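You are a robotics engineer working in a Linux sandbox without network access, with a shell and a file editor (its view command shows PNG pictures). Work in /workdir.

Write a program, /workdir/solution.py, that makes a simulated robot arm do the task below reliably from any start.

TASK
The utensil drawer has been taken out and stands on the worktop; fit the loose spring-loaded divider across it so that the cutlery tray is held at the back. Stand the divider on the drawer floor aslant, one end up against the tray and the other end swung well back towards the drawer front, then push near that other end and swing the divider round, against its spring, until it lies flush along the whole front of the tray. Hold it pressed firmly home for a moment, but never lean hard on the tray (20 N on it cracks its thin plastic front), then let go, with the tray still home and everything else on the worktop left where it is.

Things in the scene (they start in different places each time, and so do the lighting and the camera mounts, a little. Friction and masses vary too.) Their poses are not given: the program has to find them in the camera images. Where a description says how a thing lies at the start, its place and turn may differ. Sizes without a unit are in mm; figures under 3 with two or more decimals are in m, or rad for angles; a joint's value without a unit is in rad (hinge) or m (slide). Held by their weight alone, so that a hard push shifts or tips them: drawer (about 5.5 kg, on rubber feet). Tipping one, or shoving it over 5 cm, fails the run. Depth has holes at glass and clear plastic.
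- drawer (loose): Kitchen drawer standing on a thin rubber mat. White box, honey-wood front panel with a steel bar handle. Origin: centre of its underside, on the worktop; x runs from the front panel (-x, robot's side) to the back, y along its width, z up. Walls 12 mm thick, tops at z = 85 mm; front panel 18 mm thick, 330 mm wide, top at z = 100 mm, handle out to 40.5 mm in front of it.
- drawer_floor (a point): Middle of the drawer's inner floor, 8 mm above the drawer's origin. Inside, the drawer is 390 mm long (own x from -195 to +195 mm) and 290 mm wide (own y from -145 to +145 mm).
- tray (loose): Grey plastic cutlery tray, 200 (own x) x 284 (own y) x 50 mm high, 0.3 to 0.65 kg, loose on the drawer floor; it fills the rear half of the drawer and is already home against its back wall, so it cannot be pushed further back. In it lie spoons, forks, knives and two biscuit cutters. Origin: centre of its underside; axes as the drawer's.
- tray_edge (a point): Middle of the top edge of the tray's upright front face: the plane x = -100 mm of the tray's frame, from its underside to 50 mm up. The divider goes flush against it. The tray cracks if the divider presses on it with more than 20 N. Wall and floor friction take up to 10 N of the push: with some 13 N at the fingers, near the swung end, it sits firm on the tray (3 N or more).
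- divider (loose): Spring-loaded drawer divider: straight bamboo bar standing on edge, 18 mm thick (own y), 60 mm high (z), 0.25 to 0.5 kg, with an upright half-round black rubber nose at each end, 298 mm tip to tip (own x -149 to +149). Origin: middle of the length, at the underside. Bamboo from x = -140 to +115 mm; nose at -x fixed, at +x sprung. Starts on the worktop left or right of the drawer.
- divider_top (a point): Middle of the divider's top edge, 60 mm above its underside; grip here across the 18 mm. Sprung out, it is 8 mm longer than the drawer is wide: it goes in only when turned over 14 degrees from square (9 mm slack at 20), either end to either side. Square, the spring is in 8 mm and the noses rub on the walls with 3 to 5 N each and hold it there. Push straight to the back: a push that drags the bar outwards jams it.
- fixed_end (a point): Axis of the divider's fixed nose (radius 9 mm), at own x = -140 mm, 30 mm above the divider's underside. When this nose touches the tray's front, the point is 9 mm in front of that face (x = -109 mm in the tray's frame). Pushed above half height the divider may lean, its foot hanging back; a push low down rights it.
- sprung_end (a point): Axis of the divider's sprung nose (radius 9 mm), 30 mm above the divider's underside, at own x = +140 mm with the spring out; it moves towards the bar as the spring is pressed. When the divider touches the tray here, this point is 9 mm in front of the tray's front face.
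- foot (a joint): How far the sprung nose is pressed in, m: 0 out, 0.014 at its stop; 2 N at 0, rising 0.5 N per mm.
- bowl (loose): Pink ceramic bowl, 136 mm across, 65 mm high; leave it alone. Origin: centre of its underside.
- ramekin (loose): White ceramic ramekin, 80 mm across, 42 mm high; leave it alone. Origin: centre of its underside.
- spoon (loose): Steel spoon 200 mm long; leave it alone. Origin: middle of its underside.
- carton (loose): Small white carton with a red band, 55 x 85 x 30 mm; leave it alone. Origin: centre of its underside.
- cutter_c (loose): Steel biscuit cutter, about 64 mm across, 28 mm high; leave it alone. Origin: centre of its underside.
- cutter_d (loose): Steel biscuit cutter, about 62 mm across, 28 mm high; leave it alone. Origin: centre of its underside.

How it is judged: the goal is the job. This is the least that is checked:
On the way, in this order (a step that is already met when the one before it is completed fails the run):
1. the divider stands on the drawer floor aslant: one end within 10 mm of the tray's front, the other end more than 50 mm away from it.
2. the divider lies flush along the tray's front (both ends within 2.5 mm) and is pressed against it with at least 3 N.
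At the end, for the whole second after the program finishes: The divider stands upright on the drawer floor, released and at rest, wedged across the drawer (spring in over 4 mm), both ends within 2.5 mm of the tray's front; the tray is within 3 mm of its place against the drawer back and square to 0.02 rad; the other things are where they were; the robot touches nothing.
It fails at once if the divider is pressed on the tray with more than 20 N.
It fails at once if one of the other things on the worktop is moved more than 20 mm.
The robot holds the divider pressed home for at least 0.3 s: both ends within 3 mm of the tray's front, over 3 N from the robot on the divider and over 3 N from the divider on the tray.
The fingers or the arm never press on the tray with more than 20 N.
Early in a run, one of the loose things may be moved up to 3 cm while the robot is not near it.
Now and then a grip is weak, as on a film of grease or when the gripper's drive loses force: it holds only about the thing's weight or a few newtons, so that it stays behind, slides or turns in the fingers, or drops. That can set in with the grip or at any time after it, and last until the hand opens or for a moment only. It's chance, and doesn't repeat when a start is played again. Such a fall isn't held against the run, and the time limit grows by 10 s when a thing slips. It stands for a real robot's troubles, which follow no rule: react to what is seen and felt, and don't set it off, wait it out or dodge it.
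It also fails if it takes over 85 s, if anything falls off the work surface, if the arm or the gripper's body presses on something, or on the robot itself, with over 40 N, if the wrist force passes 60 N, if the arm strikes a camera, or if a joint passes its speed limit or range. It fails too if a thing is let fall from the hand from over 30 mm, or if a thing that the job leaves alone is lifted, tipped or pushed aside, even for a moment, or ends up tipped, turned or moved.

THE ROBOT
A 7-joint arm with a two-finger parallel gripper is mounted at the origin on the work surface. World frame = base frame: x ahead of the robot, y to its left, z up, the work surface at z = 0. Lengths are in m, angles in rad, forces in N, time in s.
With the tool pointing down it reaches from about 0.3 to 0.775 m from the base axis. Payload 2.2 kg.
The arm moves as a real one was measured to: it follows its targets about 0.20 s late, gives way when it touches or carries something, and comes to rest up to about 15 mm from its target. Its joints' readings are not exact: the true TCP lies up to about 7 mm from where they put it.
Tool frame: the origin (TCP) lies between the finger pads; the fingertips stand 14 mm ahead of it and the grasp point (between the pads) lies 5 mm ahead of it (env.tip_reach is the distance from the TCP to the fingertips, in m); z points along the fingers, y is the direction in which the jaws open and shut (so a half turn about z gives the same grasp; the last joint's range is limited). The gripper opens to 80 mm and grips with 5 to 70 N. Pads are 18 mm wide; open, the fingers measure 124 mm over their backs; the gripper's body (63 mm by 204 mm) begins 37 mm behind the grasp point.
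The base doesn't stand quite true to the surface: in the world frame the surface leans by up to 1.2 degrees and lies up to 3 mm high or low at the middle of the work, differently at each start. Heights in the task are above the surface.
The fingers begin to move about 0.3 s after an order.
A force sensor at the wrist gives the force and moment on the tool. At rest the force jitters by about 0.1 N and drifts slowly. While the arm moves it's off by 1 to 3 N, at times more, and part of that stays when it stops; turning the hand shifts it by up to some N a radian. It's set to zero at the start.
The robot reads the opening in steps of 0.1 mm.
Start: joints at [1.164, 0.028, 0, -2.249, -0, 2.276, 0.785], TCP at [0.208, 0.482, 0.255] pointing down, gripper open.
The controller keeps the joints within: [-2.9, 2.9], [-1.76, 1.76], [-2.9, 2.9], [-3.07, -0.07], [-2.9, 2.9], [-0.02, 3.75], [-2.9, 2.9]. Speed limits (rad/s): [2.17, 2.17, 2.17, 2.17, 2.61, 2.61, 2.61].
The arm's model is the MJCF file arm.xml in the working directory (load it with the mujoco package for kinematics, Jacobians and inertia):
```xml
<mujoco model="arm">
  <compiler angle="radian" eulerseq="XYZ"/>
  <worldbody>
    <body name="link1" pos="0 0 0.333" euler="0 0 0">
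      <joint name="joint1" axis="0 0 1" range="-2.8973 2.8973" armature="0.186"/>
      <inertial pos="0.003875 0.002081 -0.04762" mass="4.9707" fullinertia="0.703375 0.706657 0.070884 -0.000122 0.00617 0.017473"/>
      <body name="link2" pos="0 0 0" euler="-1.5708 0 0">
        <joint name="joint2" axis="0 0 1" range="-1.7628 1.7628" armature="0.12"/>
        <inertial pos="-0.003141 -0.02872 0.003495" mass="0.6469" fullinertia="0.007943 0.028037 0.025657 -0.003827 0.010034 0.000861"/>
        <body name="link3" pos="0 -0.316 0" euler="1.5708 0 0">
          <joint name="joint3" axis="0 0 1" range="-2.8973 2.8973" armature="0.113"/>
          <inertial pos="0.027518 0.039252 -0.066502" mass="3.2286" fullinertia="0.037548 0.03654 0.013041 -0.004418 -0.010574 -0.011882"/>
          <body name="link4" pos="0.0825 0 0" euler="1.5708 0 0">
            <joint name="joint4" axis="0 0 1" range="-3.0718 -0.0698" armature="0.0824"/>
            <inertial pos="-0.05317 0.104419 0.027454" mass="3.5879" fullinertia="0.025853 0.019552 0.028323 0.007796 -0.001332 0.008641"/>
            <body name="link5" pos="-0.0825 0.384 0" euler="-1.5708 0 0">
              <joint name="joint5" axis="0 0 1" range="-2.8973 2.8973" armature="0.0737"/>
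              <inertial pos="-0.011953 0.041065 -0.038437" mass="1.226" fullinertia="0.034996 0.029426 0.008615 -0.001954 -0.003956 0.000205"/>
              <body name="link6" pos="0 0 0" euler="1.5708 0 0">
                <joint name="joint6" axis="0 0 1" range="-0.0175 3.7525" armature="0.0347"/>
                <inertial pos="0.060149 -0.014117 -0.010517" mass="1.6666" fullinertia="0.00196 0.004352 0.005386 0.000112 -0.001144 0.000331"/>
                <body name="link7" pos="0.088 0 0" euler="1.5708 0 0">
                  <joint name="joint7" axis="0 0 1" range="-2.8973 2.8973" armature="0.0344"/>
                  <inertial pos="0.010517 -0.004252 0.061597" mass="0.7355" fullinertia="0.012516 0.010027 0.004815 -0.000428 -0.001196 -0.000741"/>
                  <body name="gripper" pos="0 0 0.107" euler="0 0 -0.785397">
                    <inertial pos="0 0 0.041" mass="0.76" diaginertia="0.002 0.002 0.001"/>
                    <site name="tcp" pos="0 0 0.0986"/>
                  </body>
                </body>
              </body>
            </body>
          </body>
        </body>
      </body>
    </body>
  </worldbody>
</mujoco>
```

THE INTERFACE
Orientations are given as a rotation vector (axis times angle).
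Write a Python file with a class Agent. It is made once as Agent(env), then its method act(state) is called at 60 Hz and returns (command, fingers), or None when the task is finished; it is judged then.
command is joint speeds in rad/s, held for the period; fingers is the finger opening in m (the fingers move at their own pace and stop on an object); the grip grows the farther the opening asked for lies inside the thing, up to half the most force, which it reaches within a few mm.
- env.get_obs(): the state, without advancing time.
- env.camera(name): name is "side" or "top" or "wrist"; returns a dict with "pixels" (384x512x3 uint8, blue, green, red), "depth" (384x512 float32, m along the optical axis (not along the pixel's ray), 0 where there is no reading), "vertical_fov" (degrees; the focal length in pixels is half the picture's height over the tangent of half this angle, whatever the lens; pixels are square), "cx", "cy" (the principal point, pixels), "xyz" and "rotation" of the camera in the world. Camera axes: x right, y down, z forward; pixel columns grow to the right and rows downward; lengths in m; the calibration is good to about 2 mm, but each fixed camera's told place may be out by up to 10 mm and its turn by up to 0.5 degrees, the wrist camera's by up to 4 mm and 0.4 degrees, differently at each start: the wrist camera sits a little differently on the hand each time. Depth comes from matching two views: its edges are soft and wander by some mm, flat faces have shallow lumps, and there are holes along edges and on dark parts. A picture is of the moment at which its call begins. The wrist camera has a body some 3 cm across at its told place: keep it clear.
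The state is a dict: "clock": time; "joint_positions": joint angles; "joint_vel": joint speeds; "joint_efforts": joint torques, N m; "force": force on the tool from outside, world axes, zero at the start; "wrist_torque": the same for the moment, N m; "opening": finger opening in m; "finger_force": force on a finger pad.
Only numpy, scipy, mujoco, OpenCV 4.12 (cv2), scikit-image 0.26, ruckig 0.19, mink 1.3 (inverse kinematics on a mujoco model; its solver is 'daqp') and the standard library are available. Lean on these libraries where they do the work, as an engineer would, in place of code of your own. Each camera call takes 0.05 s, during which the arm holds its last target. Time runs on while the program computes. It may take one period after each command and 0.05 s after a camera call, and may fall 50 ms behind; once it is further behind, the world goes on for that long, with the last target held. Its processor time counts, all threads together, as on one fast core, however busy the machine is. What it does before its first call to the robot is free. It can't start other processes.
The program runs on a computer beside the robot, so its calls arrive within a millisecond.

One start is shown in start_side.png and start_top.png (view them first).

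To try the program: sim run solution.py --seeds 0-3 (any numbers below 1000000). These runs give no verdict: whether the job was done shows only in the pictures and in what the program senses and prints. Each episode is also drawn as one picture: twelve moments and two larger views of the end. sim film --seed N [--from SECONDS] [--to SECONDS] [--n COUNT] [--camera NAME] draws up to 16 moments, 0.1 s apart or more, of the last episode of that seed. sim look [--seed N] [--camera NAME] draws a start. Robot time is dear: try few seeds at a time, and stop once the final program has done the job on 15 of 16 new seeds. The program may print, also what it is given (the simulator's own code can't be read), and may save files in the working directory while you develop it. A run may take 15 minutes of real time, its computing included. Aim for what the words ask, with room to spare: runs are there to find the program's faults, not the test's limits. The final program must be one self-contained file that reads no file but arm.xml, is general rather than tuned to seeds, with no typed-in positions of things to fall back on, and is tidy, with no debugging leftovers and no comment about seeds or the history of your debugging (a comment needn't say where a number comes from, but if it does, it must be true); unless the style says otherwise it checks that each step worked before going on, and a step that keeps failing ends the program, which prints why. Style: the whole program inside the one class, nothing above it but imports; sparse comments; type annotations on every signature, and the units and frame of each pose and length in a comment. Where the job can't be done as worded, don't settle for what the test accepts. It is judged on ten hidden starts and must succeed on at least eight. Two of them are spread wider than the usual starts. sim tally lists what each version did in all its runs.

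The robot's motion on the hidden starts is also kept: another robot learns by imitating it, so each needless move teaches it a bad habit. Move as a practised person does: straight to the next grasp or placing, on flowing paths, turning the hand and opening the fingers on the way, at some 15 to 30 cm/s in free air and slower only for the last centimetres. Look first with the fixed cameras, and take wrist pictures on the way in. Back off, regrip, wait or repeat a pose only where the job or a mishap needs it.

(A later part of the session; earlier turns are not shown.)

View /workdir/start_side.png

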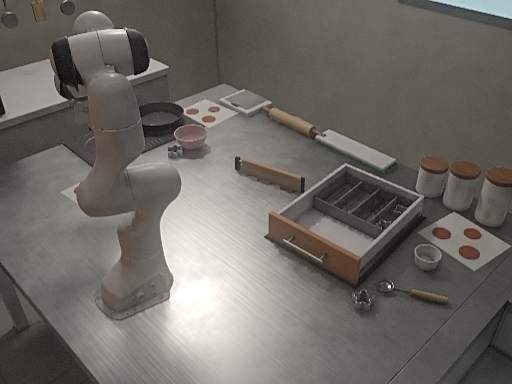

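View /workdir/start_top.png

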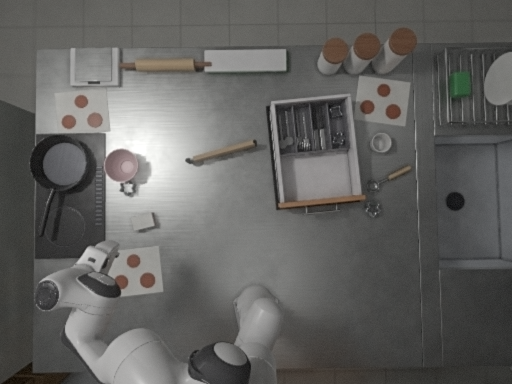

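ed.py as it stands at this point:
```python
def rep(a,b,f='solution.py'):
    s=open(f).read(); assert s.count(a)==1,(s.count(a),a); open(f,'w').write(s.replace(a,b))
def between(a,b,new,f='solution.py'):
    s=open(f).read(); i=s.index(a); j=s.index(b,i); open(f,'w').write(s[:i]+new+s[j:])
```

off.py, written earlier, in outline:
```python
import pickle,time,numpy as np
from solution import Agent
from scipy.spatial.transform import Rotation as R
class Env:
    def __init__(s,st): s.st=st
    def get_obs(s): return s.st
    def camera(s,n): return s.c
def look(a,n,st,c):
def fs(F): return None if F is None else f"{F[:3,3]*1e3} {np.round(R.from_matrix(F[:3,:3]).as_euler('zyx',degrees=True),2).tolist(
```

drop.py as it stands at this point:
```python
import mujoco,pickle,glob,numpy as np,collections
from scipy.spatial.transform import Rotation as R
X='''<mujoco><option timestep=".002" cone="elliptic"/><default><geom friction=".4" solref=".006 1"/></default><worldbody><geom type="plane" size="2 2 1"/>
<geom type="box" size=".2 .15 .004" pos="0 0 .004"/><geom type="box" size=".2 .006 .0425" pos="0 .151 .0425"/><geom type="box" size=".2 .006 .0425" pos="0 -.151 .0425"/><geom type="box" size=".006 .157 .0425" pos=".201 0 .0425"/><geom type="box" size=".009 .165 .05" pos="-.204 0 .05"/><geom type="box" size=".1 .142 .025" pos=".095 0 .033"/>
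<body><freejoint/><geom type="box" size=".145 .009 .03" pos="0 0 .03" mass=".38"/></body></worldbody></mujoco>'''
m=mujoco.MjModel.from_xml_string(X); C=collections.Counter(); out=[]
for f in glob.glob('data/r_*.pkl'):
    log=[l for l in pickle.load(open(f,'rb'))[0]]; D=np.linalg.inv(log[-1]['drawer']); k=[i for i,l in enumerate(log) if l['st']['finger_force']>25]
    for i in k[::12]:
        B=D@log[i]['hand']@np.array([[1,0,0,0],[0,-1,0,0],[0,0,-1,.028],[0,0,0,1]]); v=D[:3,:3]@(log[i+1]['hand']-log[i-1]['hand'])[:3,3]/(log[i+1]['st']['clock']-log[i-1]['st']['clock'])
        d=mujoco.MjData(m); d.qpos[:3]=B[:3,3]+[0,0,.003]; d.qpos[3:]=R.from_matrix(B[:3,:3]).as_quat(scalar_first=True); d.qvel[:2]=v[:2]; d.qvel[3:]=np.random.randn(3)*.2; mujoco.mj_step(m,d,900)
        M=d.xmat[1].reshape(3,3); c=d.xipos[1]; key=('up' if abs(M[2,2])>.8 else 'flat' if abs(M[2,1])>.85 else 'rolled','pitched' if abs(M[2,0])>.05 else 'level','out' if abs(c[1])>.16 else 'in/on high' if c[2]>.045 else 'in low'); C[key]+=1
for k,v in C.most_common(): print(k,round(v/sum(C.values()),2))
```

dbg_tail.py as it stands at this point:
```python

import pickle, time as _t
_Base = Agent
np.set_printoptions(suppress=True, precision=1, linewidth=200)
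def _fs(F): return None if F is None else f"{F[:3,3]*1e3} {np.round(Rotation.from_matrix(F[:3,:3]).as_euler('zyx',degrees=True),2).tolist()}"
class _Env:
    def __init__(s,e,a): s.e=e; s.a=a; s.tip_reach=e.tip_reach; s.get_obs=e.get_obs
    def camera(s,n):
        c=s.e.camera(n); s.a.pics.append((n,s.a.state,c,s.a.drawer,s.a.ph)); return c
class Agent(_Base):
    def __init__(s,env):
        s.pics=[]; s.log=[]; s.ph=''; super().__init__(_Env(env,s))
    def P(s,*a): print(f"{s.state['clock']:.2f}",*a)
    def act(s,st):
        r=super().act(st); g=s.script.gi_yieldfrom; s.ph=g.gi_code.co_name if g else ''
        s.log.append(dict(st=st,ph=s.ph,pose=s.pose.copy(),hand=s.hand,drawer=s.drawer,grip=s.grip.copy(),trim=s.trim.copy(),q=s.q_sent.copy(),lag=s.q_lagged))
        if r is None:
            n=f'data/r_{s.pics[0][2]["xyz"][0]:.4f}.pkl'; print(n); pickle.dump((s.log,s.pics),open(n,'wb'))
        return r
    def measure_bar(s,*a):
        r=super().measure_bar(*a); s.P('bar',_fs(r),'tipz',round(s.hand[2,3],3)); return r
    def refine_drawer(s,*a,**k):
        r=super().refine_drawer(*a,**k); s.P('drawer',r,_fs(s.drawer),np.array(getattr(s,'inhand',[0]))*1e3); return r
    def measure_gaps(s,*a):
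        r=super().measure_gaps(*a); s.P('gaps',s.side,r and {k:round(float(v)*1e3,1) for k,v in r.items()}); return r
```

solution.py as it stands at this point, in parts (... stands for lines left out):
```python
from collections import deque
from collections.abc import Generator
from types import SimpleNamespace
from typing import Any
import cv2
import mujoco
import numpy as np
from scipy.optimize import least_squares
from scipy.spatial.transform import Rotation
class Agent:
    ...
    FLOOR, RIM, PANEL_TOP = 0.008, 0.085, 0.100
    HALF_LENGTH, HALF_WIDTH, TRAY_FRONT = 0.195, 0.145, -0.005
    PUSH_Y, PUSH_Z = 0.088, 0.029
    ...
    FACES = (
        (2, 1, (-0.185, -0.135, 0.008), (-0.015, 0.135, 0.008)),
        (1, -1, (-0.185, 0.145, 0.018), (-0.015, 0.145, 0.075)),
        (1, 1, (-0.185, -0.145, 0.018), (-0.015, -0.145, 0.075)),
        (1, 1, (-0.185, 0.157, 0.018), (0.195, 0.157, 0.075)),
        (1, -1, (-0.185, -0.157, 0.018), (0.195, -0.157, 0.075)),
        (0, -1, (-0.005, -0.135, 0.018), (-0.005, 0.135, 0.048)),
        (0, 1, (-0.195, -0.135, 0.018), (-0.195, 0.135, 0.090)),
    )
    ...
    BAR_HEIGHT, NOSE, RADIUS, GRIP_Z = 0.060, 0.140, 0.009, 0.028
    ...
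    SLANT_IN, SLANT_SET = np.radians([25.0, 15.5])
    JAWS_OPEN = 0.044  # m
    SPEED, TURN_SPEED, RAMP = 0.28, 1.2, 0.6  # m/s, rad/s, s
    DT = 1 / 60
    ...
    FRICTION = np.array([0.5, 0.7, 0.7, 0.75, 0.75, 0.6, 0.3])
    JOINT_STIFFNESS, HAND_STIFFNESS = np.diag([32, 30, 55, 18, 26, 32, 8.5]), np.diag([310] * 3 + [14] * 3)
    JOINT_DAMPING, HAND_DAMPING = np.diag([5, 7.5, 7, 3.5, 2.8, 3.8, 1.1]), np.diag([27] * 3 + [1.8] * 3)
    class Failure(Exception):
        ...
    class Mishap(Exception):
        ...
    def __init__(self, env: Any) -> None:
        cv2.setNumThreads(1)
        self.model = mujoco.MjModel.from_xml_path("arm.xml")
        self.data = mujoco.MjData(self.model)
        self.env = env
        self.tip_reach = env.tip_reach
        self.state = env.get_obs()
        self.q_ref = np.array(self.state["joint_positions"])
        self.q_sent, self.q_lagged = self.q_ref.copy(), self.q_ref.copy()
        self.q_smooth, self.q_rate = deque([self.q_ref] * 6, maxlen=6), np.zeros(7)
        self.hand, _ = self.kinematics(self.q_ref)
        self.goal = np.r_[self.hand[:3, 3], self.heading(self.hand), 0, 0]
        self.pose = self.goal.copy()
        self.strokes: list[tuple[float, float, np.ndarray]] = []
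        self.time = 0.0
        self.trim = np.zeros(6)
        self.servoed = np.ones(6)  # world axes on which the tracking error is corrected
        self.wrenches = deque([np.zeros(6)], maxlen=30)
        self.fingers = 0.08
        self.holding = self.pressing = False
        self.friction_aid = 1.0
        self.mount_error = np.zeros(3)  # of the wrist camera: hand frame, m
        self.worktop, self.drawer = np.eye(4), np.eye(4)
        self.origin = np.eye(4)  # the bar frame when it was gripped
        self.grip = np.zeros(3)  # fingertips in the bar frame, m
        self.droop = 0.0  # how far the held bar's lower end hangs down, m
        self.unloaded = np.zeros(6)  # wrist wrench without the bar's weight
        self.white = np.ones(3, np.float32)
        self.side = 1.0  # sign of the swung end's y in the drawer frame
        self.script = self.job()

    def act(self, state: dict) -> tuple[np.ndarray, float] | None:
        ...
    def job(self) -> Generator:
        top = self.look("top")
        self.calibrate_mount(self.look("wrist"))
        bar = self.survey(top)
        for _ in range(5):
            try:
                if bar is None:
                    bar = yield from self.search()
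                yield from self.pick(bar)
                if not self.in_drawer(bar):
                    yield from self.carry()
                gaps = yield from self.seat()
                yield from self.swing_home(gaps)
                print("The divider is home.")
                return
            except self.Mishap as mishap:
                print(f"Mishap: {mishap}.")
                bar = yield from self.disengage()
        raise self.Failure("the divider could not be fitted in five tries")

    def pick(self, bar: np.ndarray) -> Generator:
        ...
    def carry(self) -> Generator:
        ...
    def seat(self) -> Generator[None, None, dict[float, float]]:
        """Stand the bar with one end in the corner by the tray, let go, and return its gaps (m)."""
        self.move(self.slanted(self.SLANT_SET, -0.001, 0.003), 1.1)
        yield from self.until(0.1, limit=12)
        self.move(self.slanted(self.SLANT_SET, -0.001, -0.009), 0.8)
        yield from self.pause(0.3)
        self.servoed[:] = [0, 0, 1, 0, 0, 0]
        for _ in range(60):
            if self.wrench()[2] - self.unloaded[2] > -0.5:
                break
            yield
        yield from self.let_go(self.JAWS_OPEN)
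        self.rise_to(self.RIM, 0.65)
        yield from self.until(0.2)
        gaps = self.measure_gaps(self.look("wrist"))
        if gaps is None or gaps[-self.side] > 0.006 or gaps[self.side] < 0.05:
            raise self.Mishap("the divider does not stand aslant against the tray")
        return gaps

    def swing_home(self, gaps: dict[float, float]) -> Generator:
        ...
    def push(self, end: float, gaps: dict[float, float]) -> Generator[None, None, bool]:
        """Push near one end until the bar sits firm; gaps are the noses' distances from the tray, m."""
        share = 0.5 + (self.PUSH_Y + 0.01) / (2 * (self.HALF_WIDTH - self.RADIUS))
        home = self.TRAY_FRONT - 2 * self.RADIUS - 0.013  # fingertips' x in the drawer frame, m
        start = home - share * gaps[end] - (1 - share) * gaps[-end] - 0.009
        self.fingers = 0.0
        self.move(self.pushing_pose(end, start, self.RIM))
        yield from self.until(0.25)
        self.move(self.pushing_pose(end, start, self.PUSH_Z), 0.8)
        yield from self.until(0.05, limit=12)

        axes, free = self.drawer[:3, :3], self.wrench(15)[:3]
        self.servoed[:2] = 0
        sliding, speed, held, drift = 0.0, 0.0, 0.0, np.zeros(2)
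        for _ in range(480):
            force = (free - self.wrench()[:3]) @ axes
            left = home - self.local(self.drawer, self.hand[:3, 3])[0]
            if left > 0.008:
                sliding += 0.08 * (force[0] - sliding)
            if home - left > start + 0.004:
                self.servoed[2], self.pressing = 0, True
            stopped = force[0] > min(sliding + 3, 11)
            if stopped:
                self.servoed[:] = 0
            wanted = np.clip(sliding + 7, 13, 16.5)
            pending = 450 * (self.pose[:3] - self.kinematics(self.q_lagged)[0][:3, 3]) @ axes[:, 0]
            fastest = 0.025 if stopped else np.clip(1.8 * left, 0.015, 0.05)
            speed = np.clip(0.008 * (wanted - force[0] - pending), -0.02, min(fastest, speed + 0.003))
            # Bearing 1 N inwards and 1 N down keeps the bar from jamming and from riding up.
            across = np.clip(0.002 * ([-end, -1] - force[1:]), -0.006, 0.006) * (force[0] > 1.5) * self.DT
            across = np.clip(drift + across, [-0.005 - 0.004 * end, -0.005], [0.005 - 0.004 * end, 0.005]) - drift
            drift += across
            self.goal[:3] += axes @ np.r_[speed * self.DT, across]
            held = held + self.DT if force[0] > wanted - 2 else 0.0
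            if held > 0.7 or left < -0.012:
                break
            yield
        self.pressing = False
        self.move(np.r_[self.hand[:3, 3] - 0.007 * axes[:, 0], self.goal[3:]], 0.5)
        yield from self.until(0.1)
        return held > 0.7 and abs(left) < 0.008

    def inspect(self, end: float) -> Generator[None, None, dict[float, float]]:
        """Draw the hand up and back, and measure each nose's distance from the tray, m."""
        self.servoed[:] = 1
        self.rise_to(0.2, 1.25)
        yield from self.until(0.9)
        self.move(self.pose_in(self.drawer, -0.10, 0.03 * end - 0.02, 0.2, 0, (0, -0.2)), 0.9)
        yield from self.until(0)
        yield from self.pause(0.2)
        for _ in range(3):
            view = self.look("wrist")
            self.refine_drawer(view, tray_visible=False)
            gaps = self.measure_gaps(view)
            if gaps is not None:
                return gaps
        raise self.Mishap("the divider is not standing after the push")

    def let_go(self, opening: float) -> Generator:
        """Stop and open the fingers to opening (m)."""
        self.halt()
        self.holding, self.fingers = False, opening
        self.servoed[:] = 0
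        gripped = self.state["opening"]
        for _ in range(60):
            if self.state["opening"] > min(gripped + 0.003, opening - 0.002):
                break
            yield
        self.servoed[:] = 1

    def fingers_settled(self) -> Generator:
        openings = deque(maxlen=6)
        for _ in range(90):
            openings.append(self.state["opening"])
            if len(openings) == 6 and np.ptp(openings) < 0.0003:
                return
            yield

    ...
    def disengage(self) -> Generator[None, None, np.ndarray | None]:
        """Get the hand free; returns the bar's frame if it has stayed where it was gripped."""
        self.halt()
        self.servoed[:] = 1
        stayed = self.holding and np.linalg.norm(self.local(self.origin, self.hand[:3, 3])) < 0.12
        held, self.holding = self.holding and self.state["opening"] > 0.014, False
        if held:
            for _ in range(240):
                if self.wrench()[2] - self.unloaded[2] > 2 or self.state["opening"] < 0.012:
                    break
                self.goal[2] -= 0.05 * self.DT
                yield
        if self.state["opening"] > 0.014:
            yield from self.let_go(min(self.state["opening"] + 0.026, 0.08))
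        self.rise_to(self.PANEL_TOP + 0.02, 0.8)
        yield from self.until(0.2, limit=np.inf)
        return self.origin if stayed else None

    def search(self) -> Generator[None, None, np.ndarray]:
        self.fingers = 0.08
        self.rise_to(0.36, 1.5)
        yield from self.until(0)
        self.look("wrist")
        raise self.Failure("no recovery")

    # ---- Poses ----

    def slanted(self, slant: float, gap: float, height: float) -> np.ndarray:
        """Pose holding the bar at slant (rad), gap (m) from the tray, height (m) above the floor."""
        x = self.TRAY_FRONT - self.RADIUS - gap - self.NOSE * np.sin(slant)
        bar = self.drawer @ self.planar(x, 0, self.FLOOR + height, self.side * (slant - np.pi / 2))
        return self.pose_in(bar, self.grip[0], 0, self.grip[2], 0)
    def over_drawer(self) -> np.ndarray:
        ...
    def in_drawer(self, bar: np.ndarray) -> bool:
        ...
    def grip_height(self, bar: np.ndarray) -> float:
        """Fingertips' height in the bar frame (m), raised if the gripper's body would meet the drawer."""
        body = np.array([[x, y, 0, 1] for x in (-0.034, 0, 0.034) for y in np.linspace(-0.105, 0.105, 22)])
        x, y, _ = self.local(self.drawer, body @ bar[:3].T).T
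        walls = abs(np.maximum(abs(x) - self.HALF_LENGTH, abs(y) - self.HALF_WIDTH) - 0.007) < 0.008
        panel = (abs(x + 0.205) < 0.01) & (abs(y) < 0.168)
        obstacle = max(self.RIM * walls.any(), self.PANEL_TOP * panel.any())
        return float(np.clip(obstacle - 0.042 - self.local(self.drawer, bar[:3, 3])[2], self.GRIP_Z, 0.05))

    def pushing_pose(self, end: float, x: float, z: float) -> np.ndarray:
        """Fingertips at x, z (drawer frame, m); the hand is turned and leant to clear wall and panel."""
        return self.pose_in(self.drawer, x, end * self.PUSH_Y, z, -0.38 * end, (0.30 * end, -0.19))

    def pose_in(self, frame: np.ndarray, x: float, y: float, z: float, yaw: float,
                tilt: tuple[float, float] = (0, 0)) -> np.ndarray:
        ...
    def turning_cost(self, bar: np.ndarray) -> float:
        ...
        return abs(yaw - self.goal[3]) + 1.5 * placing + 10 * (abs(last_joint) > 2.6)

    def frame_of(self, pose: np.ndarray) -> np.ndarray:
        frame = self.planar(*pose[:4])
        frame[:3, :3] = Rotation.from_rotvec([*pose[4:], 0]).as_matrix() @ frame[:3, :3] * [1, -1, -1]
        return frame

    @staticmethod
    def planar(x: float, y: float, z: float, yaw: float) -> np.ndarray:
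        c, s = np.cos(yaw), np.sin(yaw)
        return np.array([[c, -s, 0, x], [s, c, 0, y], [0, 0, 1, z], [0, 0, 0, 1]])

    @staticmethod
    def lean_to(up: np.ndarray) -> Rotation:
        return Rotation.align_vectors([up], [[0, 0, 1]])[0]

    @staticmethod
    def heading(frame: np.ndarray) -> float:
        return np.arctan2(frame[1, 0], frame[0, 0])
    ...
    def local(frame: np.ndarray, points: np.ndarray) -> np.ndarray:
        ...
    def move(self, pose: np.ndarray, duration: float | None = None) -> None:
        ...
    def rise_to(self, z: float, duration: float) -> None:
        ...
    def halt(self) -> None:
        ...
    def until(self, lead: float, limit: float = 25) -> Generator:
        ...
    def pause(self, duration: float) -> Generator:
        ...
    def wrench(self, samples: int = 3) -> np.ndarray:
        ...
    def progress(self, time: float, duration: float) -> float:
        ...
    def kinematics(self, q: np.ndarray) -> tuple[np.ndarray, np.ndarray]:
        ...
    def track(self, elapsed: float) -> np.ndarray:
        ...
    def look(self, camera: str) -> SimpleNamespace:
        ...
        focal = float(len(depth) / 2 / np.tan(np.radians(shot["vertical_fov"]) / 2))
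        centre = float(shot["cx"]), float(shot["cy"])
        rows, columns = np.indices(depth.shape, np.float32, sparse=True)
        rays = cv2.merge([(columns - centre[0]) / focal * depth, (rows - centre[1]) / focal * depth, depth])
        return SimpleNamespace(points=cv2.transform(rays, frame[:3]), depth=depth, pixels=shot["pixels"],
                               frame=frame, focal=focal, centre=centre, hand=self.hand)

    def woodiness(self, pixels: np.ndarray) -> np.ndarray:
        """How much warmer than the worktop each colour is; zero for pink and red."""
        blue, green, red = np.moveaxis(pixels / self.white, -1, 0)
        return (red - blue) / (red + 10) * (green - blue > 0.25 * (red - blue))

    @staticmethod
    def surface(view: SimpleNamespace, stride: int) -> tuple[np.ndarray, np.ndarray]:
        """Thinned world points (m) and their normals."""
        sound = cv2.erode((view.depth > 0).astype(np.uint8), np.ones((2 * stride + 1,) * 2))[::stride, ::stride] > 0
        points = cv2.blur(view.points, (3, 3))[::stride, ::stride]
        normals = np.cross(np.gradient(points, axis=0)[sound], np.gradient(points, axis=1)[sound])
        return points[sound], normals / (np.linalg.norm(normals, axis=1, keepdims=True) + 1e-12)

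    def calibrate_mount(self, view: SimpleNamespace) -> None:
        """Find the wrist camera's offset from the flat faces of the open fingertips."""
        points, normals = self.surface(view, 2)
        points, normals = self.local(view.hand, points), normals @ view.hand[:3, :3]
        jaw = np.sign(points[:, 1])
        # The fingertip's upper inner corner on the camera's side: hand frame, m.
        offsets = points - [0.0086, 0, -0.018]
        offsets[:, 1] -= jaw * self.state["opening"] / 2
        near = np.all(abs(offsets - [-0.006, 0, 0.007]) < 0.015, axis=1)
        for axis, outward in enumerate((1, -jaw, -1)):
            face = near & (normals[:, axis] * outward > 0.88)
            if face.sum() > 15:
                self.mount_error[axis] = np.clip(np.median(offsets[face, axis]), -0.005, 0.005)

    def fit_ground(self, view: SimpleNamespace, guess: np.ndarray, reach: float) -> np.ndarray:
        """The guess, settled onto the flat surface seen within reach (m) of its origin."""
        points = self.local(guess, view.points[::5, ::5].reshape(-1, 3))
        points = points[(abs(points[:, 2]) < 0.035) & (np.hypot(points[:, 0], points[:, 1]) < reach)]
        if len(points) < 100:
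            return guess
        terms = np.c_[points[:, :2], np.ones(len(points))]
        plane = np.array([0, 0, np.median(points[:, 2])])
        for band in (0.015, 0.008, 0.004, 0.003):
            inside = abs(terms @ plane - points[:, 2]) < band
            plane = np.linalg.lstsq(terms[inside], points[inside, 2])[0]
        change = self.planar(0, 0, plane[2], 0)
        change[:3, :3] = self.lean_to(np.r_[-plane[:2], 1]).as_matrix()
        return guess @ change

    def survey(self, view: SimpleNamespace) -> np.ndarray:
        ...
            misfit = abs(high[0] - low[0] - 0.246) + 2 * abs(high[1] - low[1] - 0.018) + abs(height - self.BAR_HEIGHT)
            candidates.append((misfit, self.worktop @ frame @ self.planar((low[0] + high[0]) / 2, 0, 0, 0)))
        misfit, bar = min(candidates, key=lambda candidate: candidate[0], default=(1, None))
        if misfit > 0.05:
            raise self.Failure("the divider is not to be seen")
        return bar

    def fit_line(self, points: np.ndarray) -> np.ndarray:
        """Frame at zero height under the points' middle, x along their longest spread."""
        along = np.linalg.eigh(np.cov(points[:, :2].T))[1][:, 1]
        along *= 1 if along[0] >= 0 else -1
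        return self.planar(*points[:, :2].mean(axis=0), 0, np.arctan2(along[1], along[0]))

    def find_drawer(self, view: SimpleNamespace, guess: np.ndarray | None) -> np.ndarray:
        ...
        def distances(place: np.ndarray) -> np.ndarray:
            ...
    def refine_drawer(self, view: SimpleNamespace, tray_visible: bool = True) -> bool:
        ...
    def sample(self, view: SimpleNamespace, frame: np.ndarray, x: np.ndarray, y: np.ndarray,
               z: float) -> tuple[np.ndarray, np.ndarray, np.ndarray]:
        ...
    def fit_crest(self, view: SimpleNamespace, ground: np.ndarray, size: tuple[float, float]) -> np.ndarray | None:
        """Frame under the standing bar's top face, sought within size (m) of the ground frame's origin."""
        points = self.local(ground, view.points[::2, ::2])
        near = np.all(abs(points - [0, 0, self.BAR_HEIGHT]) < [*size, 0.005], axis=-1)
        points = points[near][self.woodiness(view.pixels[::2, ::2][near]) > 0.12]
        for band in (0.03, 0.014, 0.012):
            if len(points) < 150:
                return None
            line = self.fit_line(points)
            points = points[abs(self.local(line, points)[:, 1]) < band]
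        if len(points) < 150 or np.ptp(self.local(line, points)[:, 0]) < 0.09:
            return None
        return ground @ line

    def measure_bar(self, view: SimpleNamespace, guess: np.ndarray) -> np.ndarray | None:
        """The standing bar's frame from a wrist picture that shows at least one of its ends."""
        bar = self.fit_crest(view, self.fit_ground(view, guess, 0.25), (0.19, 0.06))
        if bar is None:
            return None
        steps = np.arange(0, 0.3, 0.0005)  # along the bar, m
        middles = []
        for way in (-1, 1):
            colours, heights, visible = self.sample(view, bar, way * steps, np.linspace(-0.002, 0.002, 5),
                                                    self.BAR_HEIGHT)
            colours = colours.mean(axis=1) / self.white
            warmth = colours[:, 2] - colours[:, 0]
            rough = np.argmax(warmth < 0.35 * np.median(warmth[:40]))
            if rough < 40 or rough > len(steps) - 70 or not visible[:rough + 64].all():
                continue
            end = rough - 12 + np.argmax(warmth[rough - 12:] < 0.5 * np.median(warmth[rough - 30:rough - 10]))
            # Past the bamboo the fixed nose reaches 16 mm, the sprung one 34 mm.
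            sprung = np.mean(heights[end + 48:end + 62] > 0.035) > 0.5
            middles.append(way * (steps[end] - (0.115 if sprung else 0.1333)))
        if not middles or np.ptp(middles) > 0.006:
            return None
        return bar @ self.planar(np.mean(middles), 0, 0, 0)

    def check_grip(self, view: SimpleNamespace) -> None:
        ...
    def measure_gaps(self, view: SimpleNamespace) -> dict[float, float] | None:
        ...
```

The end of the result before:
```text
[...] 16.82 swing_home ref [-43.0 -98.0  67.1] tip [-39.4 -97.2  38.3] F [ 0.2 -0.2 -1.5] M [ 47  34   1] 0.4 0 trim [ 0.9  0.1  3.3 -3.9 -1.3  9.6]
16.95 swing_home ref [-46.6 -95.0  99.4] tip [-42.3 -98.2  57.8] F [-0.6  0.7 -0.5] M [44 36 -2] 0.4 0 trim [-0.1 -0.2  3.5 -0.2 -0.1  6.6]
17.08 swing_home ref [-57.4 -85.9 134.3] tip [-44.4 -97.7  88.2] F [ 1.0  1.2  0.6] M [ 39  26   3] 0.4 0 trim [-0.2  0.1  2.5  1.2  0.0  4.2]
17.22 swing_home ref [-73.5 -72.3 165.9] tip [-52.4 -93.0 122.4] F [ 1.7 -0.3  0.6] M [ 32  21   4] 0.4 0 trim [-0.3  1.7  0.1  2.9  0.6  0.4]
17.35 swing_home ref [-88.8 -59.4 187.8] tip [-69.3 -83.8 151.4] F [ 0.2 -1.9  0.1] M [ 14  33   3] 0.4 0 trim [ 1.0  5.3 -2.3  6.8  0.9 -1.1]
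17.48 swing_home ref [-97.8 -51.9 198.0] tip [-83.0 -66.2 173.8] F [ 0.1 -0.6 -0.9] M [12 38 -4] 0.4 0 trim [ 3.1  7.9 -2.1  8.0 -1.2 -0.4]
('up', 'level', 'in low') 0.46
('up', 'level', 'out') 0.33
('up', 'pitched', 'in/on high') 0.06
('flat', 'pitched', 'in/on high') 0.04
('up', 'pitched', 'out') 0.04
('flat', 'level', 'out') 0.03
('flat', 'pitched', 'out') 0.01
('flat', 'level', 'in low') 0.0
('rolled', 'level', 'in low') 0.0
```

```bash
cd /workdir; python - <<'E'
from ed import *
rep("        bar = self.survey(top)\n","        self.survey(top)\n        bar = self.find_bar(top)\n")
rep("        self.pose = self.goal.copy()\n        self.strokes","        self.pose, self.start = self.goal.copy(), self.goal.copy()\n        self.strokes")
rep("self.hand[:3, 3] - 0.007 * axes[:, 0], self.goal[3:]], 0.5)","self.hand[:3, 3] - 0.014 * axes[:, 0], self.goal[3:]], 0.55)")
rep('''        self.move(self.pushing_pose(end, start, self.PUSH_Z), 0.8)
        yield from self.until(0.05, limit=12)

        axes, free = self.drawer[:3, :3], self.wrench(15)[:3]
''','''        self.move(self.pushing_pose(end, start, self.PUSH_Z), 0.85)
        try:
            yield from self.until(0.05, limit=7)
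        except self.Mishap:
            # Stopped short on the way down: push from here if the fingers are low enough.
            self.halt()
            self.move(np.r_[self.hand[:3, 3] + [0, 0, 0.004], self.goal[3:]], 0.2)
            yield from self.pause(0.7)
            if self.local(self.drawer, self.hand[:3, 3])[2] > 0.048:
                return False

        axes, free = self.drawer[:3, :3], self.wrench(15)[:3]
''')
between("        stayed = self.holding","    # ---- Poses",'''        stayed = self.holding and np.linalg.norm(self.local(self.origin, self.hand[:3, 3])[:2]) < 0.03
        held = self.holding and self.state["opening"] > 0.014 and self.grip[2] < self.BAR_HEIGHT
        self.holding = False
        if held:
            for _ in range(300):
                if self.wrench()[2] - self.unloaded[2] > 1 or self.state["opening"] < 0.012:
                    break
                self.goal[2] -= 0.035 * self.DT
                yield
        if self.state["opening"] > 0.014:
            yield from self.let_go()
        self.rise_to(self.PANEL_TOP + (0.07 if held else 0.01), 0.9)
        yield from self.until(0.3, limit=np.inf)
        return self.origin if stayed else None

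    def search(self) -> Generator[None, None, np.ndarray]:
        """Look for the bar from above the hand, or else from the top camera with the arm aside."""
        self.fingers = 0.08
        x, y, _ = self.local(self.drawer, self.hand[:3, 3] + 0.05 * self.hand[:3, 0])
        self.move(self.pose_in(self.drawer, x, y, 0.36, self.goal[3] - self.heading(self.drawer)))
        yield from self.until(0)
        view = self.look("wrist")
        self.refine_drawer(view)
        bar = self.find_bar(view)
        if bar is None:
            self.move(self.start)
            yield from self.until(0)
            view = self.look("top")
            self.survey(view)
            bar = self.find_bar(view)
        if bar is None:
            raise self.Failure("the divider is nowhere to be seen standing on its edge")
        return bar

''')
between("    def let_go","    def fingers_settled",'''    def let_go(self) -> Generator:
        self.halt()
        self.holding, self.fingers = False, self.JAWS_OPEN
        self.servoed[:] = 0
        for _ in range(120):
            if self.state["opening"] > 0.021:
                break
            yield
        else:
            raise self.Failure("the fingers do not open")
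        self.servoed[:] = 1

''')
rep("self.let_go(self.JAWS_OPEN)","self.let_go()")
between("        body = np.array([[x, y, 0, 1]","    def pushing_pose",'''        for height in np.arange(self.GRIP_Z, 0.051, 0.002):
            body = [[x, y, height + 0.042, 1] for x in (-0.034, 0, 0.034) for y in np.linspace(-0.105, 0.105, 22)]
            x, y, z = self.local(self.drawer, body @ bar[:3].T).T
            walls = abs(np.maximum(abs(x) - self.HALF_LENGTH, abs(y) - self.HALF_WIDTH) - 0.007) < 0.008
            panel = (abs(x + 0.205) < 0.01) & (abs(y) < 0.168)
            if np.all(z > np.maximum(self.RIM * walls, self.PANEL_TOP * panel)):
                break
        return height

''')
between("    @staticmethod\n    def surface","    def calibrate_mount",'''    def surface(self, view: SimpleNamespace, stride: int, wood: bool = False) -> tuple[np.ndarray, np.ndarray]:
        """Thinned world points (m) and their normals, optionally of wood only."""
        sound = cv2.erode((view.depth > 0).astype(np.uint8), np.ones((2 * stride + 1,) * 2))[::stride, ::stride] > 0
        if wood:
            sound &= self.woodiness(view.pixels[::stride, ::stride]) > 0.12
        points = cv2.blur(view.points, (3, 3))[::stride, ::stride]
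        normals = np.cross(np.gradient(points, axis=0)[sound], np.gradient(points, axis=1)[sound])
        return points[sound], normals / (np.linalg.norm(normals, axis=1, keepdims=True) + 1e-12)

''')
between("    def fit_ground","    def fit_line",'''    def settle(self, guess: np.ndarray, points: np.ndarray, z: float, size: tuple[float, float, float]) -> np.ndarray:
        """The guess, with its plane at z (m) laid onto the world points within size (m) of it."""
        points = self.local(guess, points) - [0, 0, z]
        points = points[np.all(abs(points) < size, axis=1)]
        if len(points) < 50:
            return guess
        terms = np.c_[points[:, :2], np.ones(len(points))]
        plane = np.array([0, 0, np.median(points[:, 2])])
        for band in (0.015, 0.008, 0.004, 0.003):
            inside = abs(terms @ plane - points[:, 2]) < band
            plane = np.linalg.lstsq(terms[inside], points[inside, 2])[0]
        change = self.planar(0, 0, z + plane[2], 0)
        change[:3, :3] = self.lean_to(np.r_[-plane[:2], 1]).as_matrix()
        return guess @ change @ self.planar(0, 0, -z, 0)

    def survey(self, view: SimpleNamespace) -> None:
        """Find the worktop, its colour and the drawer in a picture from above."""
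        points, pixels = view.points[::5, ::5].reshape(-1, 3), view.pixels[::5, ::5].reshape(-1, 3)
        self.worktop = self.settle(np.eye(4), points, 0, (0.8, 0.55, 0.035))
        grey = np.median(pixels[abs(self.local(self.worktop, points)[:, 2]) < 0.004], axis=0)
        self.white = (grey / grey.mean()).astype(np.float32)
        self.drawer = self.find_drawer(view, None)

    def find_bar(self, view: SimpleNamespace) -> np.ndarray | None:
        """Rough frame of the bar standing on edge, level or not: a long, narrow wooden ridge."""
        points = self.local(self.drawer, view.points)
        panel = (abs(points[..., 0] + 0.204) < 0.02) & (abs(points[..., 1]) < 0.175) & (points[..., 2] < 0.11)
        reachable = (np.hypot(view.points[..., 0], view.points[..., 1]) < 0.95) & (abs(points[..., 2] - 0.11) < 0.085)
        wood = (self.woodiness(view.pixels) > 0.12) & reachable & ~panel
        count, labels = cv2.connectedComponents(cv2.dilate(wood.astype(np.uint8), np.ones((2, 2))))
        points, labels = view.points[wood], labels[wood]
        best, bar = 0.07, None
        for blob in (points[labels == label] for label in range(1, count)):
            if len(blob) < 80:
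                continue
            frame = self.drawer @ self.fit_line(self.local(self.drawer, blob))
            along, _, up = self.local(frame, blob).T
            slices = np.array_split(np.argsort(along), 10)[1:-1]
            slope, level = np.polyfit([along[part].mean() for part in slices],
                                      [np.percentile(up[part], 80) for part in slices], 1)
            frame = frame @ self.planar(0, 0, level, 0)
            frame[:3, :3] = frame[:3, :3] @ self.lean_to(np.array([-slope, 0, 1])).as_matrix()
            crest = blob[self.local(frame, blob)[:, 2] > -0.012]
            frame = frame @ self.fit_line(self.local(frame, crest))
            low, high = np.percentile(self.local(frame, crest), [0.5, 99.5], axis=0)
            frame = frame @ self.planar((low[0] + high[0]) / 2, 0, -self.BAR_HEIGHT, 0)
            length, width, _ = high - low
            misfit = abs(length - 0.245) + 2 * abs(width - 0.018) + max(self.BAR_HEIGHT - level, 0)
            if misfit < best and np.linalg.norm(frame[:2, 3]) < 0.83:
                best, bar = misfit, frame
        return bar

''')
rep('''        bar = self.fit_crest(view, self.fit_ground(view, guess, 0.25), (0.19, 0.06))
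''','''        x, y, z = self.local(self.drawer, guess[:3, 3])
        if z < 0.012 and not self.in_drawer(guess):
            guess = self.drawer @ self.planar(x, y, 0, self.heading(guess) - self.heading(self.drawer))
            guess = self.settle(guess, view.points[::5, ::5].reshape(-1, 3), 0, (0.22, 0.15, 0.035))
        else:
            points, normals = self.surface(view, 2, wood=True)
            guess = self.settle(guess, points[normals @ guess[:3, 2] > 0.85], self.BAR_HEIGHT, (0.15, 0.035, 0.02))
        bar = self.fit_crest(view, guess, (0.19, 0.06))
''')
rep('''        points = self.local(ground, view.points[::2, ::2])
        near = np.all(abs(points - [0, 0, self.BAR_HEIGHT]) < [*size, 0.005], axis=-1)
        points = points[near][self.woodiness(view.pixels[::2, ::2][near]) > 0.12]
''','''        points = view.points[::2, ::2]
        near = np.all(abs(self.local(ground, points) - [0, 0, self.BAR_HEIGHT]) < [*size, 0.005], axis=-1)
        points = points[near][self.woodiness(view.pixels[::2, ::2][near]) > 0.12]
        points = self.local(ground, points[~self.on_panel(points)])
''')
rep('''        points = self.local(self.drawer, view.points)
        panel = (abs(points[..., 0] + 0.204) < 0.02) & (abs(points[..., 1]) < 0.175) & (points[..., 2] < 0.11)
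        reachable = (np.hypot(view.points[..., 0], view.points[..., 1]) < 0.95) & (abs(points[..., 2] - 0.11) < 0.085)
        wood = (self.woodiness(view.pixels) > 0.12) & reachable & ~panel
''','''        raised = abs(self.local(self.drawer, view.points)[..., 2] - 0.11) < 0.085
        wood = (self.woodiness(view.pixels) > 0.12) & raised & ~self.on_panel(view.points)
''')
rep("    def surface(self",'''    def on_panel(self, points: np.ndarray) -> np.ndarray:
        """Which world points (m) lie at the drawer's wooden front panel."""
        return np.all(abs(self.local(self.drawer, points) - [-0.204, 0, 0]) < [0.02, 0.175, 0.11], axis=-1)

    def surface(self''')
rep("            sprung = np.mean(heights[end + 48:end + 62] > 0.035) > 0.5\n","""            beyond = slice(end + 48, end + 62)
            dark = colours[beyond].mean() < 0.75 * colours[end - 30:end - 10].mean()
            sprung = dark and np.mean(abs(heights[beyond] - 0.05) < 0.0105) > 0.5
""")
rep('''            if gaps is not None:
                return gaps
''','''            if gaps is not None:
                return {end: gap + self.foot_lag(view, gaps) / 2 for end, gap in gaps.items()}
''')
s=open('solution.py').read()
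import re
s=re.sub(r"\(self\.woodiness\(view\.pixels\) > 0\.12\)","self.wooden(view.pixels)",s)
s=re.sub(r"self\.woodiness\((.*)\) > 0\.12",r"self.wooden(\1)",s)
s+='''
    def foot_lag(self, view: SimpleNamespace, gaps: dict[float, float]) -> float:
        """How far (m) the bar's foot hangs back from under its top face, whose gaps (m) are given."""
        face = self.TRAY_FRONT - 2 * self.RADIUS - np.mean(list(gaps.values()))
        steps = np.arange(-0.015, 0.012, 0.00025)  # from the front face along the drawer's x, m
        colours, _, _ = self.sample(view, self.drawer, face + steps, np.linspace(-0.02, 0.02, 9), self.FLOOR)
        warmth = colours.mean(axis=1) / self.white @ [-1, 0, 1]
        warmth -= warmth[:12].mean()
        return max(-steps[np.argmax(warmth > 0.4 * warmth[-20:].mean())], 0.0)
'''
open('solution.py','w').write(s)
between("    def woodiness","    def on_panel",'''    def wooden(self, pixels: np.ndarray) -> np.ndarray:
        """Which colours are clearly warmer than the worktop, but not pink or red."""
        blue, green, red = np.moveaxis(pixels / self.white, -1, 0)
        return (red - blue > 0.12 * (red + 10)) & (green - blue > 0.25 * (red - blue))

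''')
E
cat > off2.py <<'E'
from off import *
import glob
for f in sorted(glob.glob('data/r_*.pkl')):
    log,pics=pickle.load(open(f,'rb')); a=Agent(Env(log[0]['st'])); v=look(a,*pics[0][:3]); t=time.process_time(); a.survey(v); b=a.find_bar(v); t=time.process_time()-t; a.calibrate_mount(look(a,*pics[1][:3]))
    print(f,round(t,2),fs(b),*[fs(a.measure_bar(look(a,*pics[i][:3]),b)) for i in(2,3)],end=' ')
    a.drawer=log[-1]['drawer']; v=look(a,*pics[-1][:3]); g=a.measure_gaps(v); print('foot',g and round(a.foot_lag(v,{k:x-.003 for k,x in g.items()})*1e3-3,2))
E
OMP_NUM_THREADS=1 python off2.py
cat > inj_tail.py <<'E'

_B2=Agent
class Agent(_B2):
    t0=None
    def act(s,st):
        r=super().act(st)
        if s.t0 is None and s.holding: s.t0=st['clock']; s.when=WHEN[f'{s.pics[0][2]["xyz"][0]:.4f}']; s.P('inject at',s.t0+s.when+.3)
        if r and s.t0 and s.holding and 0<=st['clock']-s.t0-s.when<.35: return r[0],.0188
        return r
    def find_bar(s,v):
        r=super().find_bar(v); s.P('find',_fs(r)); return r
E
(cat solution.py dbg_tail.py inj_tail.py; echo "WHEN={'0.3988':0,'0.3961':1.3,'0.3865':2.0,'0.3790':2.4,'0.3922':3.6}") > inj.py; sim run inj.py --seeds 0-4 | grep -v "drawer [TF]"
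```

```text
data/r_0.3604.pkl 0.2 [606.  313.8   5.8] [-30.35, -0.97, 0.81] None [627.6 313.4  11.6] [-29.44, -1.37, 1.37] foot -1.0
data/r_0.3790.pkl 0.18 [573.2 166.3   0.1] [39.22, 0.11, -0.98] [587.5 158.6   5.5] [39.61, -1.97, 0.53] [587.3 155.6   4.8] [39.79, -1.96, 0.33] foot -1.0
data/r_0.3865.pkl 0.15 [ 592.  -249.3    3.7] [37.39, -0.51, 1.0] None [ 593.4 -258.3    0. ] [37.21, -1.06, -0.19] foot -1.75
data/r_0.3884.pkl 0.15 [562.3 266.2  -6.2] [50.84, -0.13, 1.2] [573.6 274.7   9.2] [51.41, -1.03, 1.28] [573.5 272.1   8.1] [51.5, -1.06, 1.1] foot -2.75
data/r_0.3922.pkl 0.15 [ 531.3 -227.8   -4.2] [-72.29, 0.96, 0.31] [ 566.5 -258.5    7.1] [-71.67, -0.17, -0.94] [ 563.9 -259.9    4.6] [-71.58, -0.09, -1.2] foot -1.25
data/r_0.3961.pkl 0.18 [523.5 222.1  -5. ] [-17.18, -0.07, 0.01] [552.6 213.8   1.7] [-14.89, 0.18, 0.56] [550.4 207.5   1.8] [-16.09, -0.02, 0.34] foot -2.75
data/r_0.3988.pkl 0.18 [ 522.8 -109.1    2.3] [-62.05, 0.42, 1.36] [ 516.  -100.5    5.4] [-61.67, -0.72, 0.16] None foot -1.25
data/r_0.4074.pkl 0.19 [531.7  83.7  -3.9] [-67.38, 0.94, 0.18] [540.5 101.7   1.3] [-66.08, -0.3, -0.32] [539.  101.    0.1] [-66.02, -0.31, -0.6] foot -3.0
data/r_0.4183.pkl 0.18 [ 545.  -226.9    0.3] [-4.93, 0.66, -0.04] None [ 579.  -227.6    3.6] [-4.09, -0.36, -0.94] foot -3.0
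data/r_0.4307.pkl 0.15 [ 539.4 -272.     2.6] [-71.42, 0.65, -0.41] [ 564.1 -264.7    4. ] [-71.49, 0.05, -0.66] [ 562.  -266.1    1.7] [-71.39, 0.14, -0.87] foot -2.0
seed 0: ran (24.93 s, 0.05 s of it while the program computed)
  peaks (forces smoothed over 0.04 s; joint_speed as a share of its limit): {'wrist_N': 12.79, 'joint_speed': 0.69}
  printed:
    0.00 find [ 522.8 -109.1    2.3] [-62.05, 0.42, 1.36]
    3.03 bar None tipz 0.178
    3.60 bar [ 516.6 -120.2    2.9] [118.38, -0.65, -0.24] tipz 0.14
    5.23 inject at 5.5333
    Mishap: the divider is slipping out of the fingers.
    7.63 bar None tipz 0.141
    8.52 bar [ 515.3 -121.9    3.1] [118.46, -0.64, -0.22] tipz 0.168
    15.88 gaps -1.0 {-1.0: 74.7, 1.0: 1.7}
    23.58 gaps -1.0 {-1.0: 0.7, 1.0: 0.5}
    The divider is home.
    data/r_0.3988.pkl
seed 1: ran (12.21 s, 0.12 s of it while the program computed)
  peaks (forces smoothed over 0.04 s; joint_speed as a share of its limit): {'wrist_N': 5.47, 'joint_speed': 0.33}
  printed:
    0.00 find [523.5 222.1  -5. ] [-17.18, -0.07, 0.01]
    1.54 bar [551.3 210.2   1.8] [-16.54, 0.16, 0.55] tipz 0.184
    2.11 bar [550.6 207.9   2. ] [-16.04, 0.01, 0.38] tipz 0.139
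    3.74 inject at 5.3416999999999994
    Mishap: the divider slipped out of the fingers.
    7.78 find None
    10.79 find None
    Stopped: the divider is nowhere to be seen standing on its edge.
    data/r_0.3961.pkl
seed 2: ran (14.2 s, 0.13 s of it while the program computed)
  peaks (forces smoothed over 0.04 s; joint_speed as a share of its limit): {'wrist_N': 6.42, 'joint_speed': 0.34}
  printed:
    0.00 find [ 592.  -249.3    3.7] [37.39, -0.51, 1.0]
    3.34 bar [ 593.9 -257.5    1.8] [37.22, -1.15, -0.04] tipz 0.18
    3.91 bar [ 593.5 -258.5   -0.1] [37.16, -1.06, -0.2] tipz 0.142
    5.54 inject at 7.8416999999999994
    Mishap: the divider is slipping out of the fingers.
    10.47 find None
    12.78 find None
    Stopped: the divider is nowhere to be seen standing on its edge.
    data/r_0.3865.pkl
seed 3: ran (24.56 s, 0.06 s of it while the program computed)
  peaks (forces smoothed over 0.04 s; joint_speed as a share of its limit): {'wrist_N': 12.85, 'joint_speed': 0.65}
  printed:
    0.00 find [573.2 166.3   0.1] [39.22, 0.11, -0.98]
    2.02 bar [587.6 158.9   5.5] [39.89, -1.98, 0.53] tipz 0.183
    2.59 bar [587.3 155.7   4.7] [39.74, -1.95, 0.33] tipz 0.141
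    4.22 inject at 6.925
    Mishap: the divider is slipping out of the fingers.
    9.89 find [ 442.2 -185.7    8. ] [65.83, -1.79, -0.03]
    10.88 bar [ 434.7 -196.8    6.8] [65.97, -1.44, -0.23] tipz 0.252
    11.43 bar [ 433. -196.    6.] [65.93, -1.51, -0.39] tipz 0.152
    15.46 gaps -1.0 {-1.0: 76.5, 1.0: 4.8}
    23.21 gaps -1.0 {-1.0: 0.4, 1.0: 0.1}
    The divider is home.
    data/r_0.3790.pkl
seed 4: ran (33.12 s, 0.1 s of it while the program computed)
  peaks (forces smoothed over 0.04 s; joint_speed as a share of its limit): {'wrist_N': 22.2, 'joint_speed': 0.71}
  printed:
    0.00 find [ 531.3 -227.8   -4.2] [-72.29, 0.96, 0.31]
    3.42 bar None tipz 0.174
    3.98 bar [ 563.9 -259.8    4.9] [108.41, -0.07, -1.17] tipz 0.136
    5.80 inject at 9.700000000000001
    Mishap: the divider slipped out of the fingers.
    12.28 find None
    14.35 find [515.3 269.4   0.7] [57.65, 0.9, -0.33]
    16.02 bar [522.6 270.   13.8] [57.49, -0.13, 0.15] tipz 0.187
    16.57 bar [522.3 267.3  13.2] [57.99, -0.05, 0.07] tipz 0.15
    20.33 gaps -1.0 {-1.0: 139.2, 1.0: -25.2}
    23.95 gaps -1.0 {-1.0: 84.5, 1.0: 5.5}
    Not pressed home yet: the wider gap is 87.3 mm.
    31.77 gaps -1.0 {-1.0: 0.1, 1.0: 0.4}
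    The divider is home.
    data/r_0.3922.pkl
seed 0 drawn, picture: /workdir/pics/film_28_0.png
seed 1 drawn, picture: /workdir/pics/film_28_1.png
seed 2 drawn, picture: /workdir/pics/film_28_2.png
seed 3 drawn, picture: /workdir/pics/film_28_3.png
seed 4 drawn, picture: /workdir/pics/film_28_4.png
5 run
```

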